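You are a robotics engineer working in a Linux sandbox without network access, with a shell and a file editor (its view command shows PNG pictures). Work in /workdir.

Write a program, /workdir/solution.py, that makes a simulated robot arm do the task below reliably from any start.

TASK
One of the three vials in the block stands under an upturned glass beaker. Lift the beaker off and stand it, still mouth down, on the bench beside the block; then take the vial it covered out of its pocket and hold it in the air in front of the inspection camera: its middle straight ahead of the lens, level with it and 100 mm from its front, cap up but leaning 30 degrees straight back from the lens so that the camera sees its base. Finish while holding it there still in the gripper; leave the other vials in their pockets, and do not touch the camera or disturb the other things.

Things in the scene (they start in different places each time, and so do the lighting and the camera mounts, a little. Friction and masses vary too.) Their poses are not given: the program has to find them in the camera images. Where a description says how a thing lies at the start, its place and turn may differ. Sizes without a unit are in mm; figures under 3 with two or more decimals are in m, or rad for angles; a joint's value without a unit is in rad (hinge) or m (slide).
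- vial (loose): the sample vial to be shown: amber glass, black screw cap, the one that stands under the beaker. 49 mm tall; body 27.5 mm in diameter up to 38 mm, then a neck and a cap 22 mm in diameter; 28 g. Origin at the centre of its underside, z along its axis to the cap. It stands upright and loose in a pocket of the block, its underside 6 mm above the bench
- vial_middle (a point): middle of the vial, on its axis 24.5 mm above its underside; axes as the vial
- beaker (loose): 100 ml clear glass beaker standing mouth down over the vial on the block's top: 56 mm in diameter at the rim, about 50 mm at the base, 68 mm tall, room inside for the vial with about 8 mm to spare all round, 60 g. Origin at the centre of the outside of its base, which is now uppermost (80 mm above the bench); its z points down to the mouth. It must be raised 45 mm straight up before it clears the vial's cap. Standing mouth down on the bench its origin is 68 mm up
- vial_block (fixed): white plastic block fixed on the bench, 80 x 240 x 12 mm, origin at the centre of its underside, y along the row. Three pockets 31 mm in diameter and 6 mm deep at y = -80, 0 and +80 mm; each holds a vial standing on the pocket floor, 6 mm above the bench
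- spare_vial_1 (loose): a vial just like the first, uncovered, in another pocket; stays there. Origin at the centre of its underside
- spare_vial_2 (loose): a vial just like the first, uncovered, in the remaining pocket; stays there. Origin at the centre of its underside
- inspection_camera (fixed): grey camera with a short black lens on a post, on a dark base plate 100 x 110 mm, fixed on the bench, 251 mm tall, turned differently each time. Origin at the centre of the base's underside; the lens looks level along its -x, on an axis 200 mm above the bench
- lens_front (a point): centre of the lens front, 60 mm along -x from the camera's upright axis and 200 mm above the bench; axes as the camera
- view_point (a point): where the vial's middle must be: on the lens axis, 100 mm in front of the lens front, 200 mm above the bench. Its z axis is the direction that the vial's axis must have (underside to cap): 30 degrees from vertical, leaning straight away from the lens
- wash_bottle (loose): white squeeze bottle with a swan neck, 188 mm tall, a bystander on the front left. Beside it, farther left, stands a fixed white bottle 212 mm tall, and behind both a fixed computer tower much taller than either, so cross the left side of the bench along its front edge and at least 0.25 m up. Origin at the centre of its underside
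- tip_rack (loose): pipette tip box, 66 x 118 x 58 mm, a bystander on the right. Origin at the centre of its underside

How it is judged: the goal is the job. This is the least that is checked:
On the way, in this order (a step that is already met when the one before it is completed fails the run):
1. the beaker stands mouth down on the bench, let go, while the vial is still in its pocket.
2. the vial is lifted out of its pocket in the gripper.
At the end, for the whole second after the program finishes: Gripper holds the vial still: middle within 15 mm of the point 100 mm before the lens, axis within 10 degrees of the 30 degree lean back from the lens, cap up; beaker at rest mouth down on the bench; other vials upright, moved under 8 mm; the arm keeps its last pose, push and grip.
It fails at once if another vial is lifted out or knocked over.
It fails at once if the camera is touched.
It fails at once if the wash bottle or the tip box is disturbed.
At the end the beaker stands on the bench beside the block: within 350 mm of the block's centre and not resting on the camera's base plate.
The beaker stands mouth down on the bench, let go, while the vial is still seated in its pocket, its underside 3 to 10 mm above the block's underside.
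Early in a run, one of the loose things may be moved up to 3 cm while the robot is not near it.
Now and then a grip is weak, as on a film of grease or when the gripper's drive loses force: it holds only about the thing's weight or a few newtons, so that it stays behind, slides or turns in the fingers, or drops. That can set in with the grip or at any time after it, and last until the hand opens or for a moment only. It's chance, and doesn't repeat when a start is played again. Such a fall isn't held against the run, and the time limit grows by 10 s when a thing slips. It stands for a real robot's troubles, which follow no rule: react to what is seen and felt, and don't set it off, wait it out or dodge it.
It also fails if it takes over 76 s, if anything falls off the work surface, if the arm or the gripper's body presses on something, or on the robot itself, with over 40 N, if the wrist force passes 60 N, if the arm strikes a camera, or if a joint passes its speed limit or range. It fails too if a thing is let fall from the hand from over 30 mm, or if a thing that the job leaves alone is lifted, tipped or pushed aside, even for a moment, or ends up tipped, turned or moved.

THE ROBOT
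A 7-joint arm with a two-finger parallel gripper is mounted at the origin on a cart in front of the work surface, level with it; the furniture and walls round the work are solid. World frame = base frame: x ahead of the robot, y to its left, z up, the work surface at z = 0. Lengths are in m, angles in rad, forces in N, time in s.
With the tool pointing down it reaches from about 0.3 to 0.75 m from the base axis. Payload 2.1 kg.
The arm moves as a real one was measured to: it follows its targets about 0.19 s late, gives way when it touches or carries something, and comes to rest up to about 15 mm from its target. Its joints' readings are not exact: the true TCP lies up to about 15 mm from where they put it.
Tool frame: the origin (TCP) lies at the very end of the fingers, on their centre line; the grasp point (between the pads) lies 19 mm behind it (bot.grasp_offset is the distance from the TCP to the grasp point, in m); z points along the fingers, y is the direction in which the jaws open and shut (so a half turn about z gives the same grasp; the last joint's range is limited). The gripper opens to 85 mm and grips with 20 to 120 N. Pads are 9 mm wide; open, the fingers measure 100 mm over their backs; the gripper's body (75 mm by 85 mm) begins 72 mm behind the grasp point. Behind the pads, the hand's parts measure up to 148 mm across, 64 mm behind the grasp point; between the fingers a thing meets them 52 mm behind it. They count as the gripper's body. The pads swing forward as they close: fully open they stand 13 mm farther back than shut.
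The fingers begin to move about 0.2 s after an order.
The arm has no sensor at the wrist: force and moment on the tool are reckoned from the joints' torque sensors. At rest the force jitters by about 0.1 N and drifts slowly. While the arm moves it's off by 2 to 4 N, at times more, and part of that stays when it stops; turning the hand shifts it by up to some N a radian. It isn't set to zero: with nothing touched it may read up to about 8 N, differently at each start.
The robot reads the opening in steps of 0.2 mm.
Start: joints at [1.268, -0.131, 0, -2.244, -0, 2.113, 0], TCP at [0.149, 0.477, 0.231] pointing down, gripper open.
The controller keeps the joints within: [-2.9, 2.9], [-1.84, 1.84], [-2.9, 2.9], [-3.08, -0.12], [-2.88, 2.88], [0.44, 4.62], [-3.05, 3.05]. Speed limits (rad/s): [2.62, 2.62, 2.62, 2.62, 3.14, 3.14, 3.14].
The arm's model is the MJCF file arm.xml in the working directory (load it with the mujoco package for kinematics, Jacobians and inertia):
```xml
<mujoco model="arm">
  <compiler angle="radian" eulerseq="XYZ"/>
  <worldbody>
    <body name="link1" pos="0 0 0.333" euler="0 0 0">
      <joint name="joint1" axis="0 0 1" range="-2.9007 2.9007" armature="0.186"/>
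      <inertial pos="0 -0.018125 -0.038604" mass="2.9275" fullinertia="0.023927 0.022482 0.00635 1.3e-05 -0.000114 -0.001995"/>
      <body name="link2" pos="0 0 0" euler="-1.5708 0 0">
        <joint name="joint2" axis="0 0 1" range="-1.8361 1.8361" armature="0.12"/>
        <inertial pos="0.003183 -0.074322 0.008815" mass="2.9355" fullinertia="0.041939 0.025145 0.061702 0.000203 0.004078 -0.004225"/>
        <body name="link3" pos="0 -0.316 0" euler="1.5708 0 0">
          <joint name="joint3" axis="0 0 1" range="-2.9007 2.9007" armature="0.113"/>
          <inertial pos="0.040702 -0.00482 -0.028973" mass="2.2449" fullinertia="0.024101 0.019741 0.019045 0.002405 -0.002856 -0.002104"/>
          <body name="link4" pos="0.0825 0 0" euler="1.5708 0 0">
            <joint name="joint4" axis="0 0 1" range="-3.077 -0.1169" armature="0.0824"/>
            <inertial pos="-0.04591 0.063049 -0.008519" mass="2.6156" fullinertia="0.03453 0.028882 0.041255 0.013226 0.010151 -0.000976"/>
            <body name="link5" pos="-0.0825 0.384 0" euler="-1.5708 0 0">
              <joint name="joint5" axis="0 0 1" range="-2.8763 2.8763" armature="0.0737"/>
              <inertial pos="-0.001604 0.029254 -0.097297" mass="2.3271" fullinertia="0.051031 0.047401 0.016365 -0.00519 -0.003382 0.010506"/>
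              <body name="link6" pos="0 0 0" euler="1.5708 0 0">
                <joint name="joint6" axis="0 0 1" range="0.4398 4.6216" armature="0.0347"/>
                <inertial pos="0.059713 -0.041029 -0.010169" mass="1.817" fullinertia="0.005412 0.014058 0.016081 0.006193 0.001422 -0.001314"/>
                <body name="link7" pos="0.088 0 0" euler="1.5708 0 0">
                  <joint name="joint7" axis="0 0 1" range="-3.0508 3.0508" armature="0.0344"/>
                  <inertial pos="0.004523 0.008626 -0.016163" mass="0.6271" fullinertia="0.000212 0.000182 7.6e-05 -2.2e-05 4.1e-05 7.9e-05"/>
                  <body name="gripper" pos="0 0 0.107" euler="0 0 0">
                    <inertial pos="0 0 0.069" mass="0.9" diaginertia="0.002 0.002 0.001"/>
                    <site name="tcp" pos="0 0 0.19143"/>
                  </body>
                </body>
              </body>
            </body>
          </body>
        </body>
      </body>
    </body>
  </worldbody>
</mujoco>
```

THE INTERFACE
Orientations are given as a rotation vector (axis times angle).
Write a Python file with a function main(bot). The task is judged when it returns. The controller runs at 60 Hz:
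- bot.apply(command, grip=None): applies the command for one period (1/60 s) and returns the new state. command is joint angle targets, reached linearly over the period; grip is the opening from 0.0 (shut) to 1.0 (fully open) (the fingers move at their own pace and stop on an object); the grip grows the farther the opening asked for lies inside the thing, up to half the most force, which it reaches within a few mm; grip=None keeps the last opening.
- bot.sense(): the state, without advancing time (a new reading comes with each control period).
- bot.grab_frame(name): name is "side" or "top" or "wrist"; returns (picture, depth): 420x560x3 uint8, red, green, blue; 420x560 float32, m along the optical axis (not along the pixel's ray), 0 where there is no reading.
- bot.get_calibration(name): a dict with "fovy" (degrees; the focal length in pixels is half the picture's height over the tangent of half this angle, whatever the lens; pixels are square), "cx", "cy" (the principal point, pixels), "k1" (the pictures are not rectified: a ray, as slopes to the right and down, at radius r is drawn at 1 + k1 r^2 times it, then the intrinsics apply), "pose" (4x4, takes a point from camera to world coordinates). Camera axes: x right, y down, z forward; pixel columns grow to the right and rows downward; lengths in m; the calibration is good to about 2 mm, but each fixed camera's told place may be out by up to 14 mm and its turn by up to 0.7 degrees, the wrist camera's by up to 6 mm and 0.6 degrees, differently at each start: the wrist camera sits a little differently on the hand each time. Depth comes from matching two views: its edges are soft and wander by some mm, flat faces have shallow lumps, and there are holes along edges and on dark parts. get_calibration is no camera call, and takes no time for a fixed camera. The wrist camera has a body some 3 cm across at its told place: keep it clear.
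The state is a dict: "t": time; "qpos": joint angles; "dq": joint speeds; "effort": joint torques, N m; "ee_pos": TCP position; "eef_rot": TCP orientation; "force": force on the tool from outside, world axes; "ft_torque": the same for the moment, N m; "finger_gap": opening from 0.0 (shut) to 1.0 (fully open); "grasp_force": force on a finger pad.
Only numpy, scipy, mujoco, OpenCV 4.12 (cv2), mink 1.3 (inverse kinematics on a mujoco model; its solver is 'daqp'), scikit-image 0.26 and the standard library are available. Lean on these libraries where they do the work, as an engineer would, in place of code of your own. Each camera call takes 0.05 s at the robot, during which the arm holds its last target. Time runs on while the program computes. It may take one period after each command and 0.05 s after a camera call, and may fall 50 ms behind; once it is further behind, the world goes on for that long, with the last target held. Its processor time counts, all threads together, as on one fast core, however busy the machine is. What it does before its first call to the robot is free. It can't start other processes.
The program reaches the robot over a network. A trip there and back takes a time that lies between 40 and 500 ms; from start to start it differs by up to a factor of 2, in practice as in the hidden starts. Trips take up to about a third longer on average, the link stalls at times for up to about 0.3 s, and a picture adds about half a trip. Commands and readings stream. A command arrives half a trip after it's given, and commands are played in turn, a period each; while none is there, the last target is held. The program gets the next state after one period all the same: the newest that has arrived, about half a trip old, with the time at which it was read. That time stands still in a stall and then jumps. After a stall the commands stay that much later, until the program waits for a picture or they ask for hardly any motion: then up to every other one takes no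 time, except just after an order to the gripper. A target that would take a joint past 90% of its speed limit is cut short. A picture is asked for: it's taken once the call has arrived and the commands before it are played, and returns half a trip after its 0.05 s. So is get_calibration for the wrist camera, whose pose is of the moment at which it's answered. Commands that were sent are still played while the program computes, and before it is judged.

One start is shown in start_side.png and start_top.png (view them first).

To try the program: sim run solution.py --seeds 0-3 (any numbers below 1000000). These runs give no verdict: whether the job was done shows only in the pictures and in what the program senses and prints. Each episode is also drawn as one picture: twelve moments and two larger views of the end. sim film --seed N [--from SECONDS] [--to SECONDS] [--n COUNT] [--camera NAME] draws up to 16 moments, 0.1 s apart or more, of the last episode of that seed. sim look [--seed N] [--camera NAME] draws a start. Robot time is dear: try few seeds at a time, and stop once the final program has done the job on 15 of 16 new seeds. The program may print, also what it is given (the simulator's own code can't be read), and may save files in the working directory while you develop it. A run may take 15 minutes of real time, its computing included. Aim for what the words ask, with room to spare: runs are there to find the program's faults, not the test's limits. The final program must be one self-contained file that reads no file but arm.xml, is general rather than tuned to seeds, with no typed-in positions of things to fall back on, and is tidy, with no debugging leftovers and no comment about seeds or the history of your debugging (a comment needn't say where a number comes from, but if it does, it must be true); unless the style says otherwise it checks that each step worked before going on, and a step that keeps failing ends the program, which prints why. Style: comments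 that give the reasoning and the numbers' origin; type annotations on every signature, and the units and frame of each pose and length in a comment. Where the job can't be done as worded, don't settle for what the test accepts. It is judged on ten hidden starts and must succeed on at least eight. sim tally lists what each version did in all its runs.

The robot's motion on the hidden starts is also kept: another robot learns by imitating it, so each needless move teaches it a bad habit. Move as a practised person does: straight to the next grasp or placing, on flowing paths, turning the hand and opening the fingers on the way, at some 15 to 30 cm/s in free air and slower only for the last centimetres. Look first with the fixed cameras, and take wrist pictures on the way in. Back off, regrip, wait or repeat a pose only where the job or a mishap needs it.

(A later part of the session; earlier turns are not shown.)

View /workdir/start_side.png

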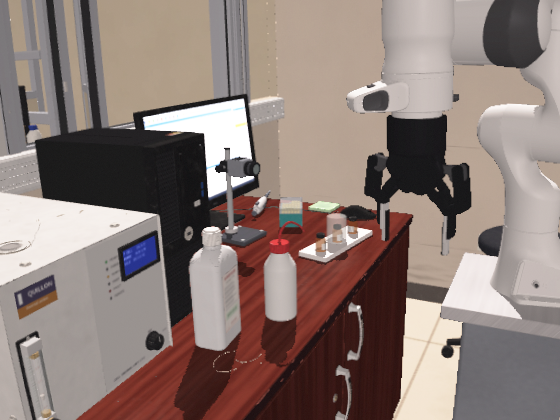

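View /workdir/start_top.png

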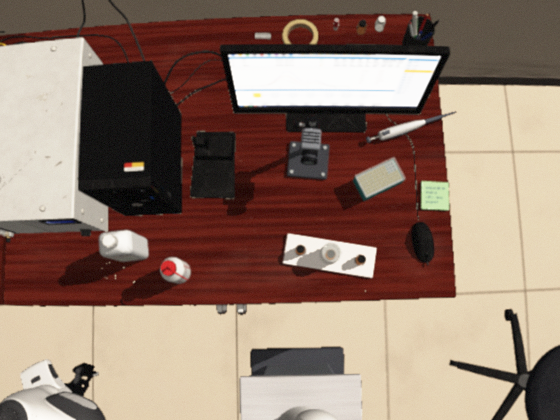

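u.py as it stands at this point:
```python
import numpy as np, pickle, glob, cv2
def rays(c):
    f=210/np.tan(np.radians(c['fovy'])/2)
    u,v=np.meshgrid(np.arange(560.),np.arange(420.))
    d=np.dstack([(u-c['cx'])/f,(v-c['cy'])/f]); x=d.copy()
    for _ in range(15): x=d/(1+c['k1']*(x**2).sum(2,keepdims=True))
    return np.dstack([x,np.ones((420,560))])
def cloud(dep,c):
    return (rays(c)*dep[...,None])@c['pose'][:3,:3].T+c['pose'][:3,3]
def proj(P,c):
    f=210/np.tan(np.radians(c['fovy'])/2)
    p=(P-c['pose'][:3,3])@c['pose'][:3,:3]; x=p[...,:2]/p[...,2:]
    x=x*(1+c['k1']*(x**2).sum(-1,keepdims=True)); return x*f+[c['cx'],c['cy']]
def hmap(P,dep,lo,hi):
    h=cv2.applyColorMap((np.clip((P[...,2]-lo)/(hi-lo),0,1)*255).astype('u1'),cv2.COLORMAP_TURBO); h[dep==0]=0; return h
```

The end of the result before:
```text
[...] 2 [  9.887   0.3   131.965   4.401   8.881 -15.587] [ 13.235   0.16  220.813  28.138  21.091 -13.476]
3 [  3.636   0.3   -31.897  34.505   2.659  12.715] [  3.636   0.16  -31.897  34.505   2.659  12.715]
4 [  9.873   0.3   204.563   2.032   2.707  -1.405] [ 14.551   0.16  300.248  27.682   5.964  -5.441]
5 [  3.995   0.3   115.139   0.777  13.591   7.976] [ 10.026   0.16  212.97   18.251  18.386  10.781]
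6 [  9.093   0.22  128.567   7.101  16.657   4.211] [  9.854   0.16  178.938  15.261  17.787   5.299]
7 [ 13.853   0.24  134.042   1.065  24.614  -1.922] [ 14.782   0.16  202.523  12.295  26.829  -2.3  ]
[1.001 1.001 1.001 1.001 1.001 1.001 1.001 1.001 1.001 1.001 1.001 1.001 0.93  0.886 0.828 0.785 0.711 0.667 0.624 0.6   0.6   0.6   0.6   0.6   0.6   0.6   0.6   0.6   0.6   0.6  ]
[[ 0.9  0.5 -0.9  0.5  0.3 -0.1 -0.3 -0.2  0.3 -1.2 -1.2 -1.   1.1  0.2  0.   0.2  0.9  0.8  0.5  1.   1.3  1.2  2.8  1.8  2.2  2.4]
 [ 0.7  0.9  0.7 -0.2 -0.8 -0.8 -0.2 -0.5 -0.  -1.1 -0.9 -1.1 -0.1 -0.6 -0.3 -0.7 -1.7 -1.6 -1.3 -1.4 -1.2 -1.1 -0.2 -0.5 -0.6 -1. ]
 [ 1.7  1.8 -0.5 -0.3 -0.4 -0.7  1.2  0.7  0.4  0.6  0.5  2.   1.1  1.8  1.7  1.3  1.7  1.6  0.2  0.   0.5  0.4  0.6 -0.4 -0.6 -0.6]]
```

```bash
cd /workdir; cat > id2.py <<'E'
from u import *
import mujoco,sys
from scipy.ndimage import gaussian_filter1d as g
from scipy.optimize import least_squares
np.set_printoptions(suppress=True,linewidth=200,precision=3)
m=mujoco.MjModel.from_xml_path('arm.xml');d=mujoco.MjData(m)
D=[]
for f in sorted(glob.glob('d/e_*')):
    L,F=pickle.load(open(f,'rb'))
    c=np.array([l[0] for l in L]);G=lambda k:np.array([l[1][k] for l in L]);q=G('qpos');t=G('t');dq=G('dq');ef=G('effort')
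    cuts=sorted({fr[5] for fr in F})
    ts=np.zeros(len(t))
    for a,b in zip(cuts,cuts[1:]): k=np.arange(b-a)/60; ts[a:b]=k+np.percentile(t[a:b]-k,80)
    dd=g(dq,1.5,axis=0,order=1)*60
    Jp=[];Jr=[];I=[];Gr=[]
    for i in range(len(t)):
        d.qpos[:]=q[i];d.qvel[:]=0;mujoco.mj_forward(m,d);gr=d.qfrc_bias.copy();a=np.zeros((3,7));b=a.copy();mujoco.mj_jacBody(m,d,a,b,m.body('gripper').id)
        d.qvel[:]=dq[i];d.qacc[:]=dd[i];mujoco.mj_inverse(m,d);I.append(d.qfrc_inverse-gr);Gr.append(gr);Jp.append(a.T@a);Jr.append(b.T@b)
    D.append((t,ts,c,q,dq,np.array(Jp),np.array(Jr),np.array(I),np.array(Gr)))
    for i in [0]+[k-1 for k in cuts[1:]]+[500]: print(q[i],(c-q)[i]*1000,(ef-Gr)[i])
def tau(x,k):
    t,ts,c,q,dq,Jp,Jr,I,Gr=D[k]
    e=np.array([np.interp(t-x[32+k],ts,c[:,j]) for j in range(7)]).T-q
    return x[:7]*e+np.einsum('nij,nj->ni',x[14]*Jp+x[15]*Jr,e)-x[7:14]*dq-np.einsum('nij,nj->ni',x[16]*Jp+x[17]*Jr,dq)-I
x0=np.r_[40,30,50,25,35,25,10,4,6,5,5,3,2,1,400,15,37,2,[.5]*7,[0]*7,.12,.12,.12]
def res(x):
    return np.concatenate([((tau(x,k)-x[18:25]*np.sign(D[k][4])-x[25:32]))[abs(D[k][4])>.02] for k in range(3)])
for w in (1e3,3):
  r=least_squares(lambda x:np.r_[res(x),(x[:7]/x0[:7]-1)*w,(x[0]-40)*100],x0,loss='soft_l1',f_scale=.1);x=r.x
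  print(x[:7],x[7:14],x[14:18],x[18:25],x[25:32],x[32:],np.std(res(x)),np.median(abs(res(x))),sep='\n')
E
python id2.py
```

```text
[ 1.268 -0.13   0.    -2.243  0.     2.112 -0.   ] [-0.02  -0.001 -0.007 -0.006 -0.012 -0.004 -0.003] [ 0.272 -0.337  0.267  0.769 -0.023  0.334 -0.038]
[ 0.042 -0.131 -0.012 -2.418  0.     2.275  0.047] [-12.249   4.065  11.538   8.151  -0.012   7.669 -17.459] [ 0.032 -1.32   1.097  4.126 -0.33   1.764 -0.597]
[ 0.042  0.036 -0.012 -2.401 -0.     2.425  0.047] [-13.427  -0.074  11.516   5.016  -0.009   6.412 -18.657] [ 0.129 -1.815  1.226  4.141 -0.413  1.639 -0.642]
[ 0.042  0.036 -0.006 -2.401  0.     2.425  0.047] [ -2.945 -12.671   5.807 -11.313  -0.014  10.071  -8.163] [ 1.73  -1.507  2.157  2.062 -0.34   1.181 -0.536]
[ 0.049 -0.31  -0.002 -2.764 -0.117  2.952  0.151] [ -1.83  -24.187   1.685 -20.942 -24.806  19.821  29.325] [ 1.787 -3.261  1.941  2.943 -1.427  1.852 -0.019]
[ 0.042 -0.074 -0.006 -2.36   0.     2.293  0.047] [ -2.962  -8.91    5.828   0.102  -0.01  -16.349  -8.141] [ 1.441 -1.756  1.845  2.76  -0.263  0.501 -0.487]
[ 1.268 -0.13  -0.    -2.243  0.     2.112  0.   ] [ 0.038 -0.018  0.005  0.015 -0.052  0.015 -0.001] [-0.06  -1.091 -0.058  0.757 -0.123  0.122  0.05 ]
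[-0.14  -0.05  -0.01  -2.326  0.     2.265 -0.133] [-10.574   2.872  10.095   8.127  -0.024   5.371 -16.823] [ 1.012 -0.604  1.939  1.75  -0.303  0.637 -0.555]
[-0.14   0.107 -0.007 -2.306 -0.     2.402 -0.133] [ -4.83    0.109   6.882   5.294  -0.007   5.807 -11.074] [ 1.185 -1.624  1.713  2.262 -0.395  0.755 -0.434]
[-0.14   0.107 -0.001 -2.306  0.     2.402 -0.133] [  3.359 -14.428   1.436 -14.447  -0.012  10.986  -2.899] [ 2.162 -2.081  2.112  0.971 -0.349  0.63  -0.243]
[-0.03  -0.238  0.    -2.697  0.047  2.959 -0.091] [  9.202 -24.66   -0.202 -22.101  18.237  20.029   8.79 ] [ 1.748 -2.692  1.39   0.851  0.475  1.093  0.219]
[-0.14   0.    -0.001 -2.27  -0.     2.278 -0.133] [  3.371  -8.368   1.473   0.001  -0.006 -16.151  -2.911] [ 2.1   -1.917  2.06   1.477 -0.29  -0.233 -0.243]
[ 1.268 -0.13   0.    -2.243  0.     2.112  0.   ] [ 0.017 -0.021 -0.014  0.012 -0.014 -0.026  0.007] [ 0.319  0.702  0.293 -1.21   0.065 -0.416  0.022]
[ 0.002 -0.03  -0.012 -2.443 -0.019  2.746  0.017] [ -9.765   3.5    11.807   6.374  26.287  13.197 -30.321] [ 0.327 -0.358  1.309  1.184  0.797  0.776 -0.448]
[ 0.002  0.149 -0.012 -2.404 -0.017  2.887  0.016] [ -8.938   2.251  11.709   5.384  26.843  11.527 -31.434] [-0.07   0.364  0.918  0.066  0.834  0.312 -0.397]
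[ 0.002  0.149 -0.006 -2.404 -0.017  2.887  0.015] [ -0.807  -9.582   5.746 -11.774  15.242  16.915 -12.549] [ 1.405  0.115  1.768 -1.292  0.346  0.258 -0.191]
[-0.088 -0.243 -0.006 -2.693  0.233  2.945 -0.304] [ -2.967 -22.792   5.666 -20.939  26.231  19.957 -30.502] [ 0.061 -1.997  0.464 -0.989  0.798  0.707 -0.408]
[ 0.002  0.026 -0.006 -2.383 -0.017  2.764  0.015] [ -0.692 -12.213   5.631  -4.091  15.836 -14.687 -13.075] [ 1.175 -0.65   1.501 -0.797  0.461 -0.667 -0.193]
[40. 30. 50. 25. 35. 25. 10.]
[6.018 7.486 9.584 6.293 5.432 2.692 1.297]
[376.095  13.132  34.419   1.865]
[0.692 0.861 0.607 0.687 0.703 0.593 0.373]
[ 0.196 -0.951  0.11   0.371  0.087  0.13  -0.058]
[0.222 0.177 0.235]
0.35410129811115154
0.07046623516113534
[40.    25.67  49.31  13.995  8.474 19.065  4.741]
[6.011 6.297 6.827 4.079 1.406 2.206 0.723]
[344.268   8.857  36.562   1.321]
[0.692 0.828 0.495 0.519 0.248 0.475 0.202]
[ 0.174 -0.828  0.223  0.369  0.014  0.103 -0.033]
[0.213 0.167 0.225]
0.31967201863026784
0.07090549713630867
```

```bash
cd /workdir; cat > v5.py <<'E'
from u import *
from scipy.spatial.transform import Rotation as R
np.set_printoptions(suppress=True,linewidth=200,precision=4)
rows=[]
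for k,f in enumerate(sorted(glob.glob('d/g_*'))):
    o=pickle.load(open(f,'rb')); im,dep,c=o['wrist']; s=o['s']; Rt=R.from_rotvec(s['eef_rot']).as_matrix()
    P=(cloud(dep,c)-s['ee_pos'])@Rt; m=(dep>0)&(dep<.25); p=P[m]
    h,e=np.histogram(p[:,0],np.arange(-.04,.01,.001)); print(h)
    if k in (0,3):
        I=cv2.resize((255*(im[250:420,40:490,::-1]/255)**.5).astype('u1'),None,fx=4,fy=4,interpolation=cv2.INTER_CUBIC)
        for x in(-.0045,.0045):
          for y in(-.0425,.0425):
            for z in(-.013,-.05):
                uv=proj(Rt@[x,y,z]+s['ee_pos'],c); cv2.circle(I,tuple(((uv-[40,250]+.5)*4).astype(int)),2,(0,255,0),-1)
        H=hmap(P[...,::-1],dep*m,-.04,.01)
        rows+=[I]+([cv2.resize(H[250:420,40:490],None,fx=4,fy=4,interpolation=0)] if k==0 else [])
cv2.imwrite('a.png',np.vstack(rows))
# rectified plate
T=[]
for f in sorted(glob.glob('d/e_*')):
    L,F=pickle.load(open(f,'rb'))
    for i in (0,2,3,5):
        n,im,dep,c,s,_=F[i];P=cloud(dep,c);p=P[(dep>0)&(abs(P[...,2])<.03)&(P[...,0]>.38)&(P[...,0]<.75)&(abs(P[...,1])<.3)];q=p
        for th in(.006,.004,.003,.003,.003):
            a=np.linalg.lstsq(np.c_[q[:,:2]-[.5,0],np.ones(len(q))],q[:,2])[0];r=p[:,2]-(p[:,:2]-[.5,0])@a[:2]-a[2];q=p[abs(r)<th]
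        print(n,a,np.std(r[abs(r)<.004]))
        if i in(0,5):
            X,Y=np.meshgrid(np.arange(.82,.58,-.0005),np.arange(.12,-.14,-.0005),indexing='ij')
            uv=proj(np.dstack([X,Y,a[0]*(X-.5)+a[1]*Y+a[2]+.01]),c).astype('f4');T.append(cv2.remap(im[...,::-1].copy(),uv[...,0],uv[...,1],cv2.INTER_CUBIC))
            if i==5:
                P[...,2]-=(P[...,:2]-[.5,0])@a[:2]+a[2];T.append(cv2.remap(hmap(P,dep,0,.02),uv[...,0],uv[...,1],0))
cv2.imwrite('b.png',np.vstack([np.hstack(T[i::3]) for i in range(3)]))
E
python v5.py
```

View /workdir/a.png

View /workdir/b.png

```text
[   0    0    0    0    0    0    0    0    0    0    0    0    0    0    0    0    0    0    0    0    0    0    5  194  657  520 2957 2389  393  245  710 3583 4983 2564 1055 1080 1335 1199  677
  965  750  561  526  531  500  470  428  367  327]
[   0    0    0    0    0    0    0    0    0    0    0    0    0    0    0    0    0    0    0    0    0    6  180  387  712 3474 1726  268  316 1281 4833 4377 2041 1134 1102 1538  961  655 1079
  693  515  505  475  478  489  396  379  350  334]
[   0    0    0    0    0    0    0    0    0    0    0    0    0    0    0    0    0    0  145  984  637 1822 3857  727  247  494 2381 5402 3760 1367 1109 1212 1612  695  836 1063  646  592  588
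  562  539  493  423  390  371  328  663  465  165]
[   0    0    0    0    0    0    0    0    0    0    0    0    0    0    0    0    0    0    0    0    8  286  777  602 3291 2066  382  328 1100 4344 4491 2417 1071 1101 1559 1137  624 1072  717
  571  552  551  504  471  485  402  390  368  523]
[   0    0    0    0    0    0    0    0    0    0    0    0    0    0  292 2706 2003 1670 3632  772  308  561 2128 6596 5431 1543 1241 1171 1399  800 1125 1004  732  658  681  668  622  571  531
  442  434  463  786  604  255  169   82   72   37]
[   0    0    0    0    0    0    0    0    0    0    0    0    0    0    0    0    0   45 1437 2753  907 3392 1887  431  416 1534 5121 5707 2884 1062 1076 1350 1199  756 1062  940  728  668  662
  646  650  577  552  449  415  513  709  492  198]
top [-0.0017  0.0104 -0.0045] 0.0021347943974880097
wrist [ 0.023  -0.0156  0.0074] 0.0007882124692502147
wrist [ 0.023  -0.0144  0.007 ] 0.0007305296582245003
wrist [ 0.0231 -0.0096  0.0093] 0.0008331256135043613
top [0.0092 0.0043 0.0114] 0.0021463722331875592
wrist [ 0.0179 -0.0124  0.0044] 0.0007831863711933494
wrist [ 0.0182 -0.0112  0.0041] 0.0007339131069169692
wrist [ 0.02   -0.0031  0.0083] 0.0008385639563010163
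top [ 0.0056 -0.0089  0.0099] 0.002149638113270266
wrist [ 0.0233 -0.015   0.007 ] 0.0008143415524068865
wrist [ 0.0234 -0.0139  0.0068] 0.0007715473793275193
wrist [ 0.0217 -0.0163  0.0069] 0.0008379576247957021
```

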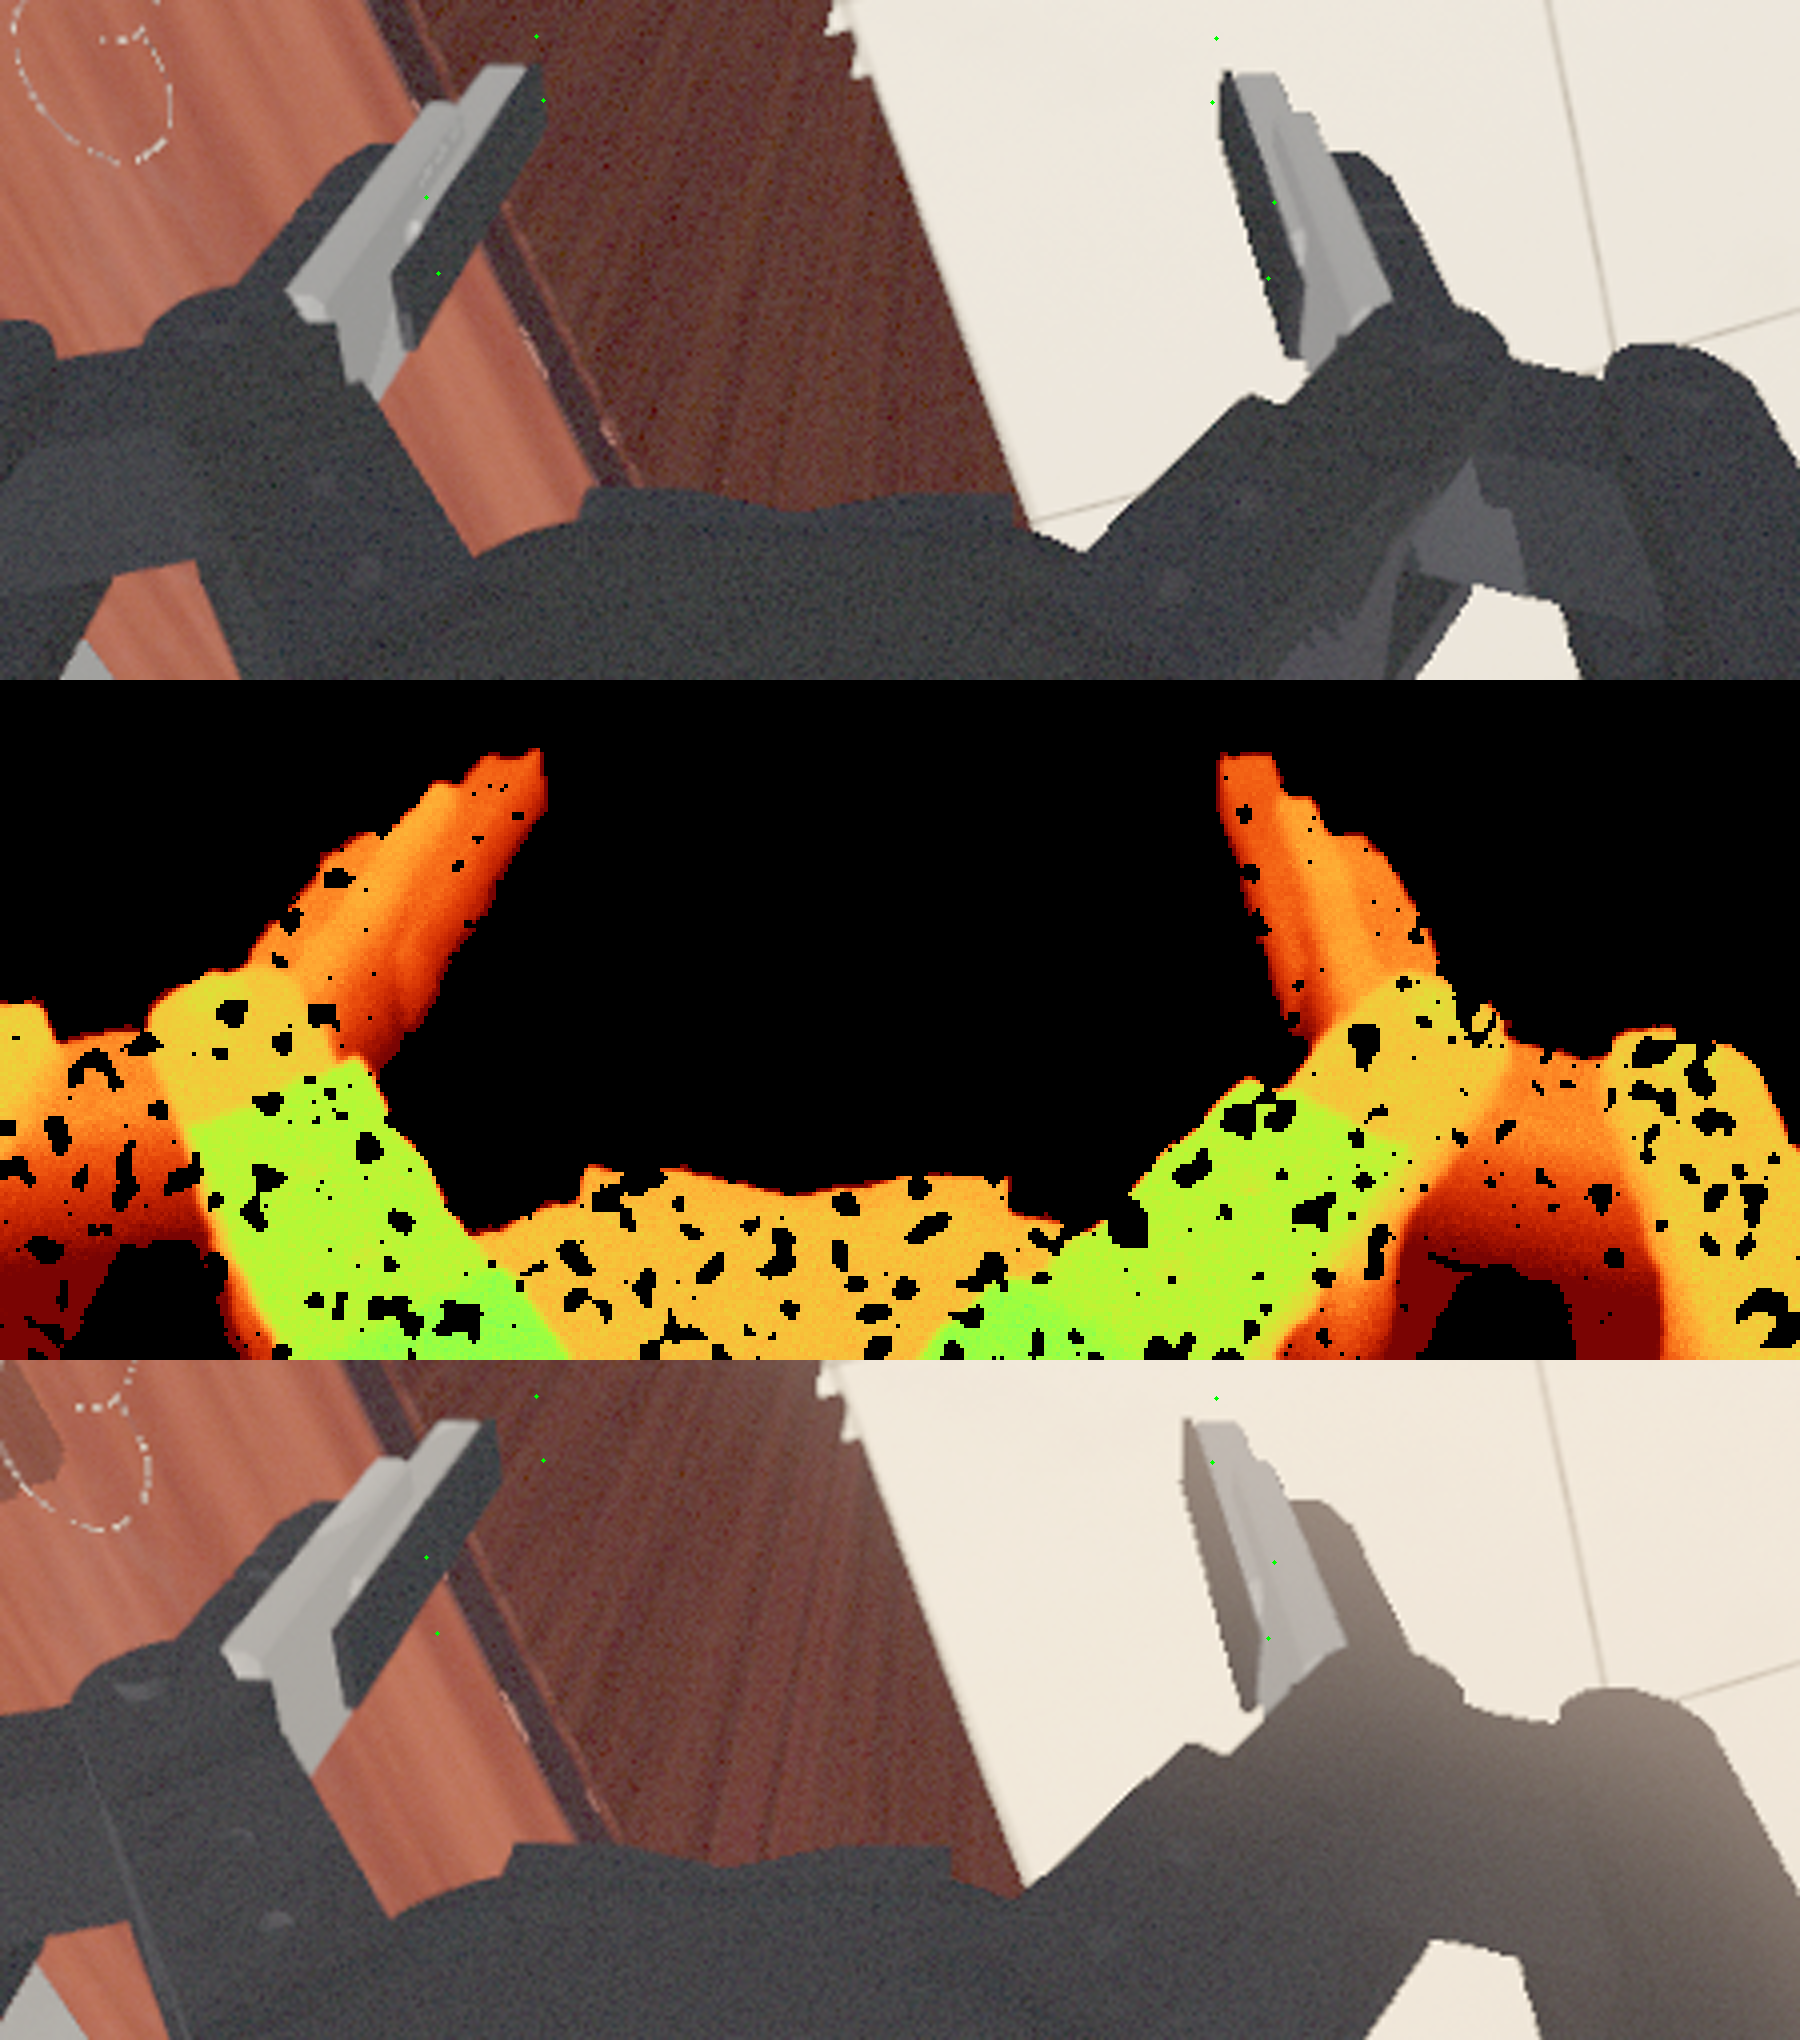

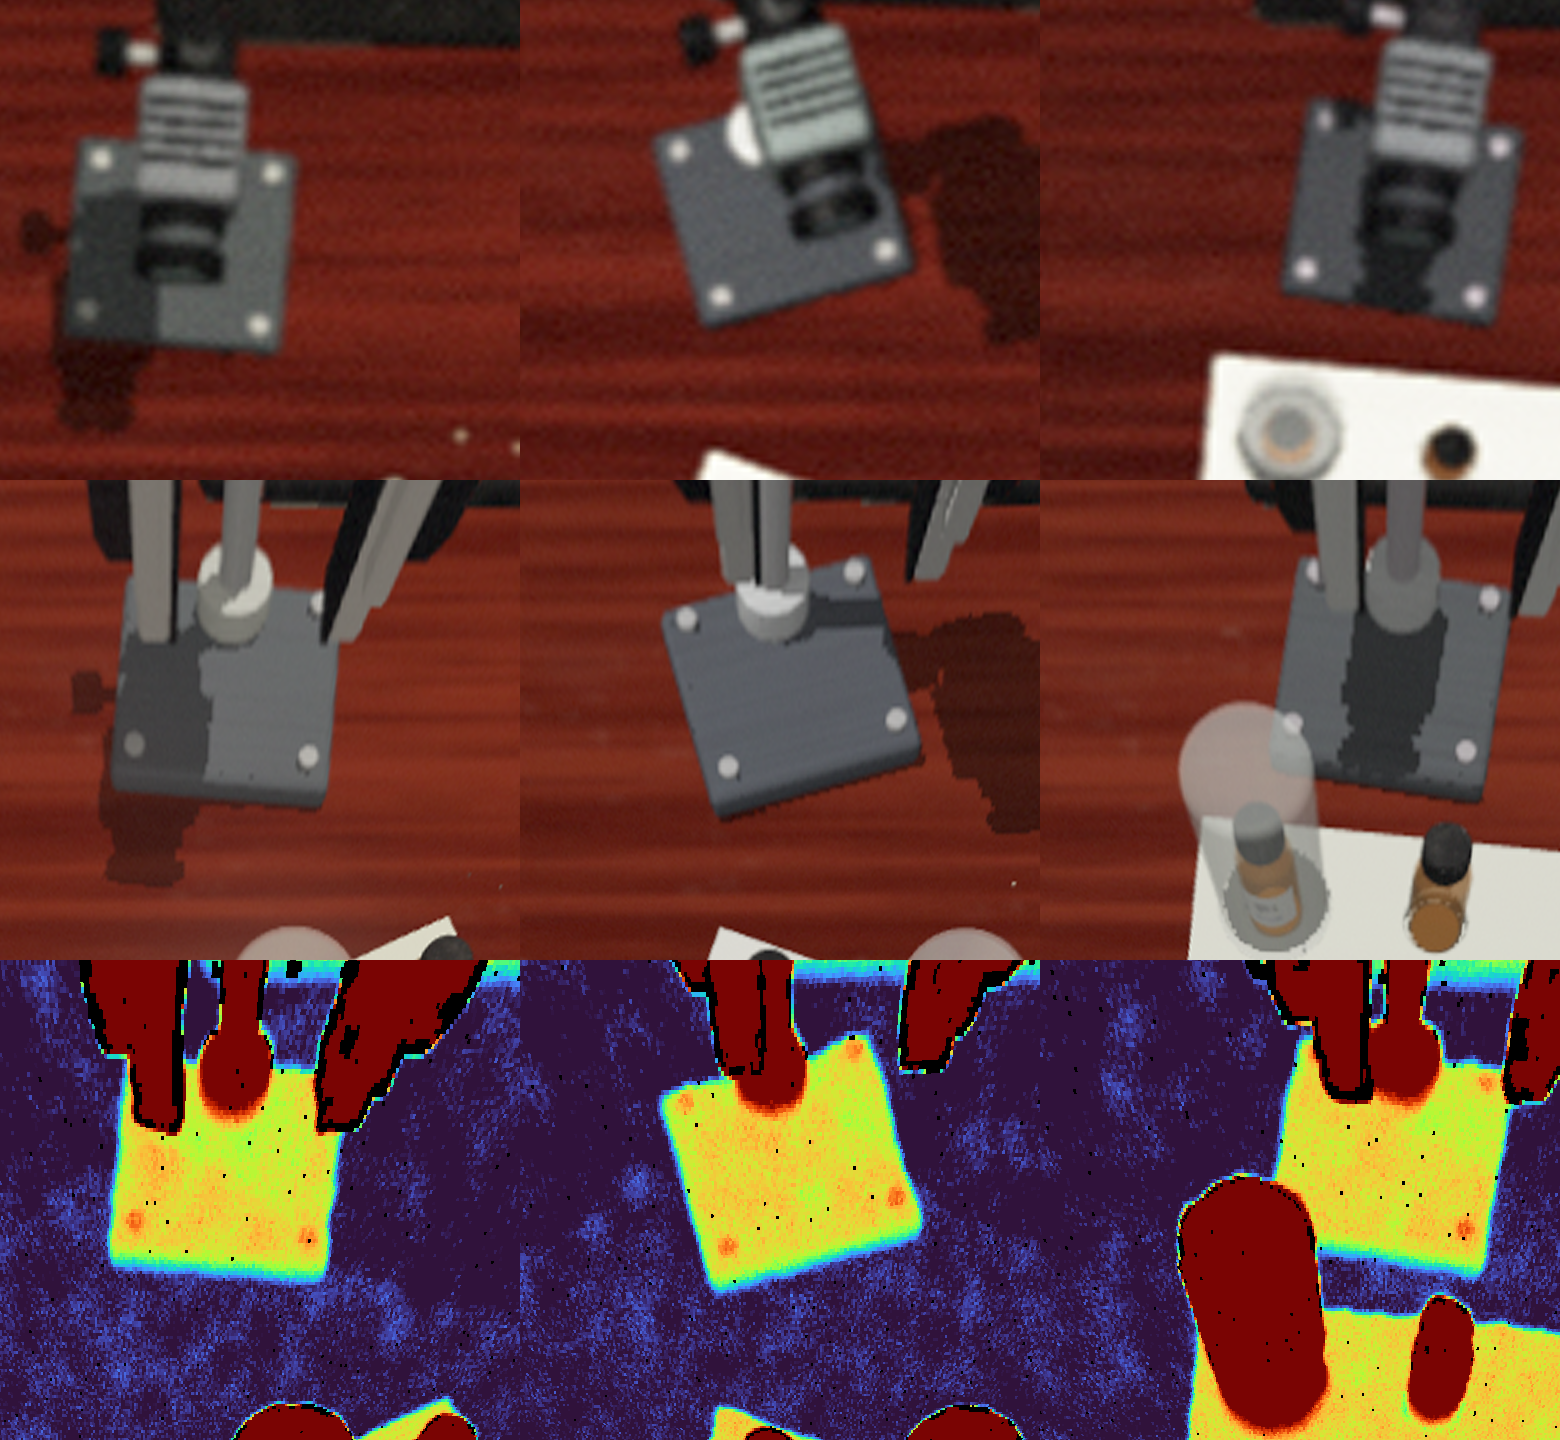

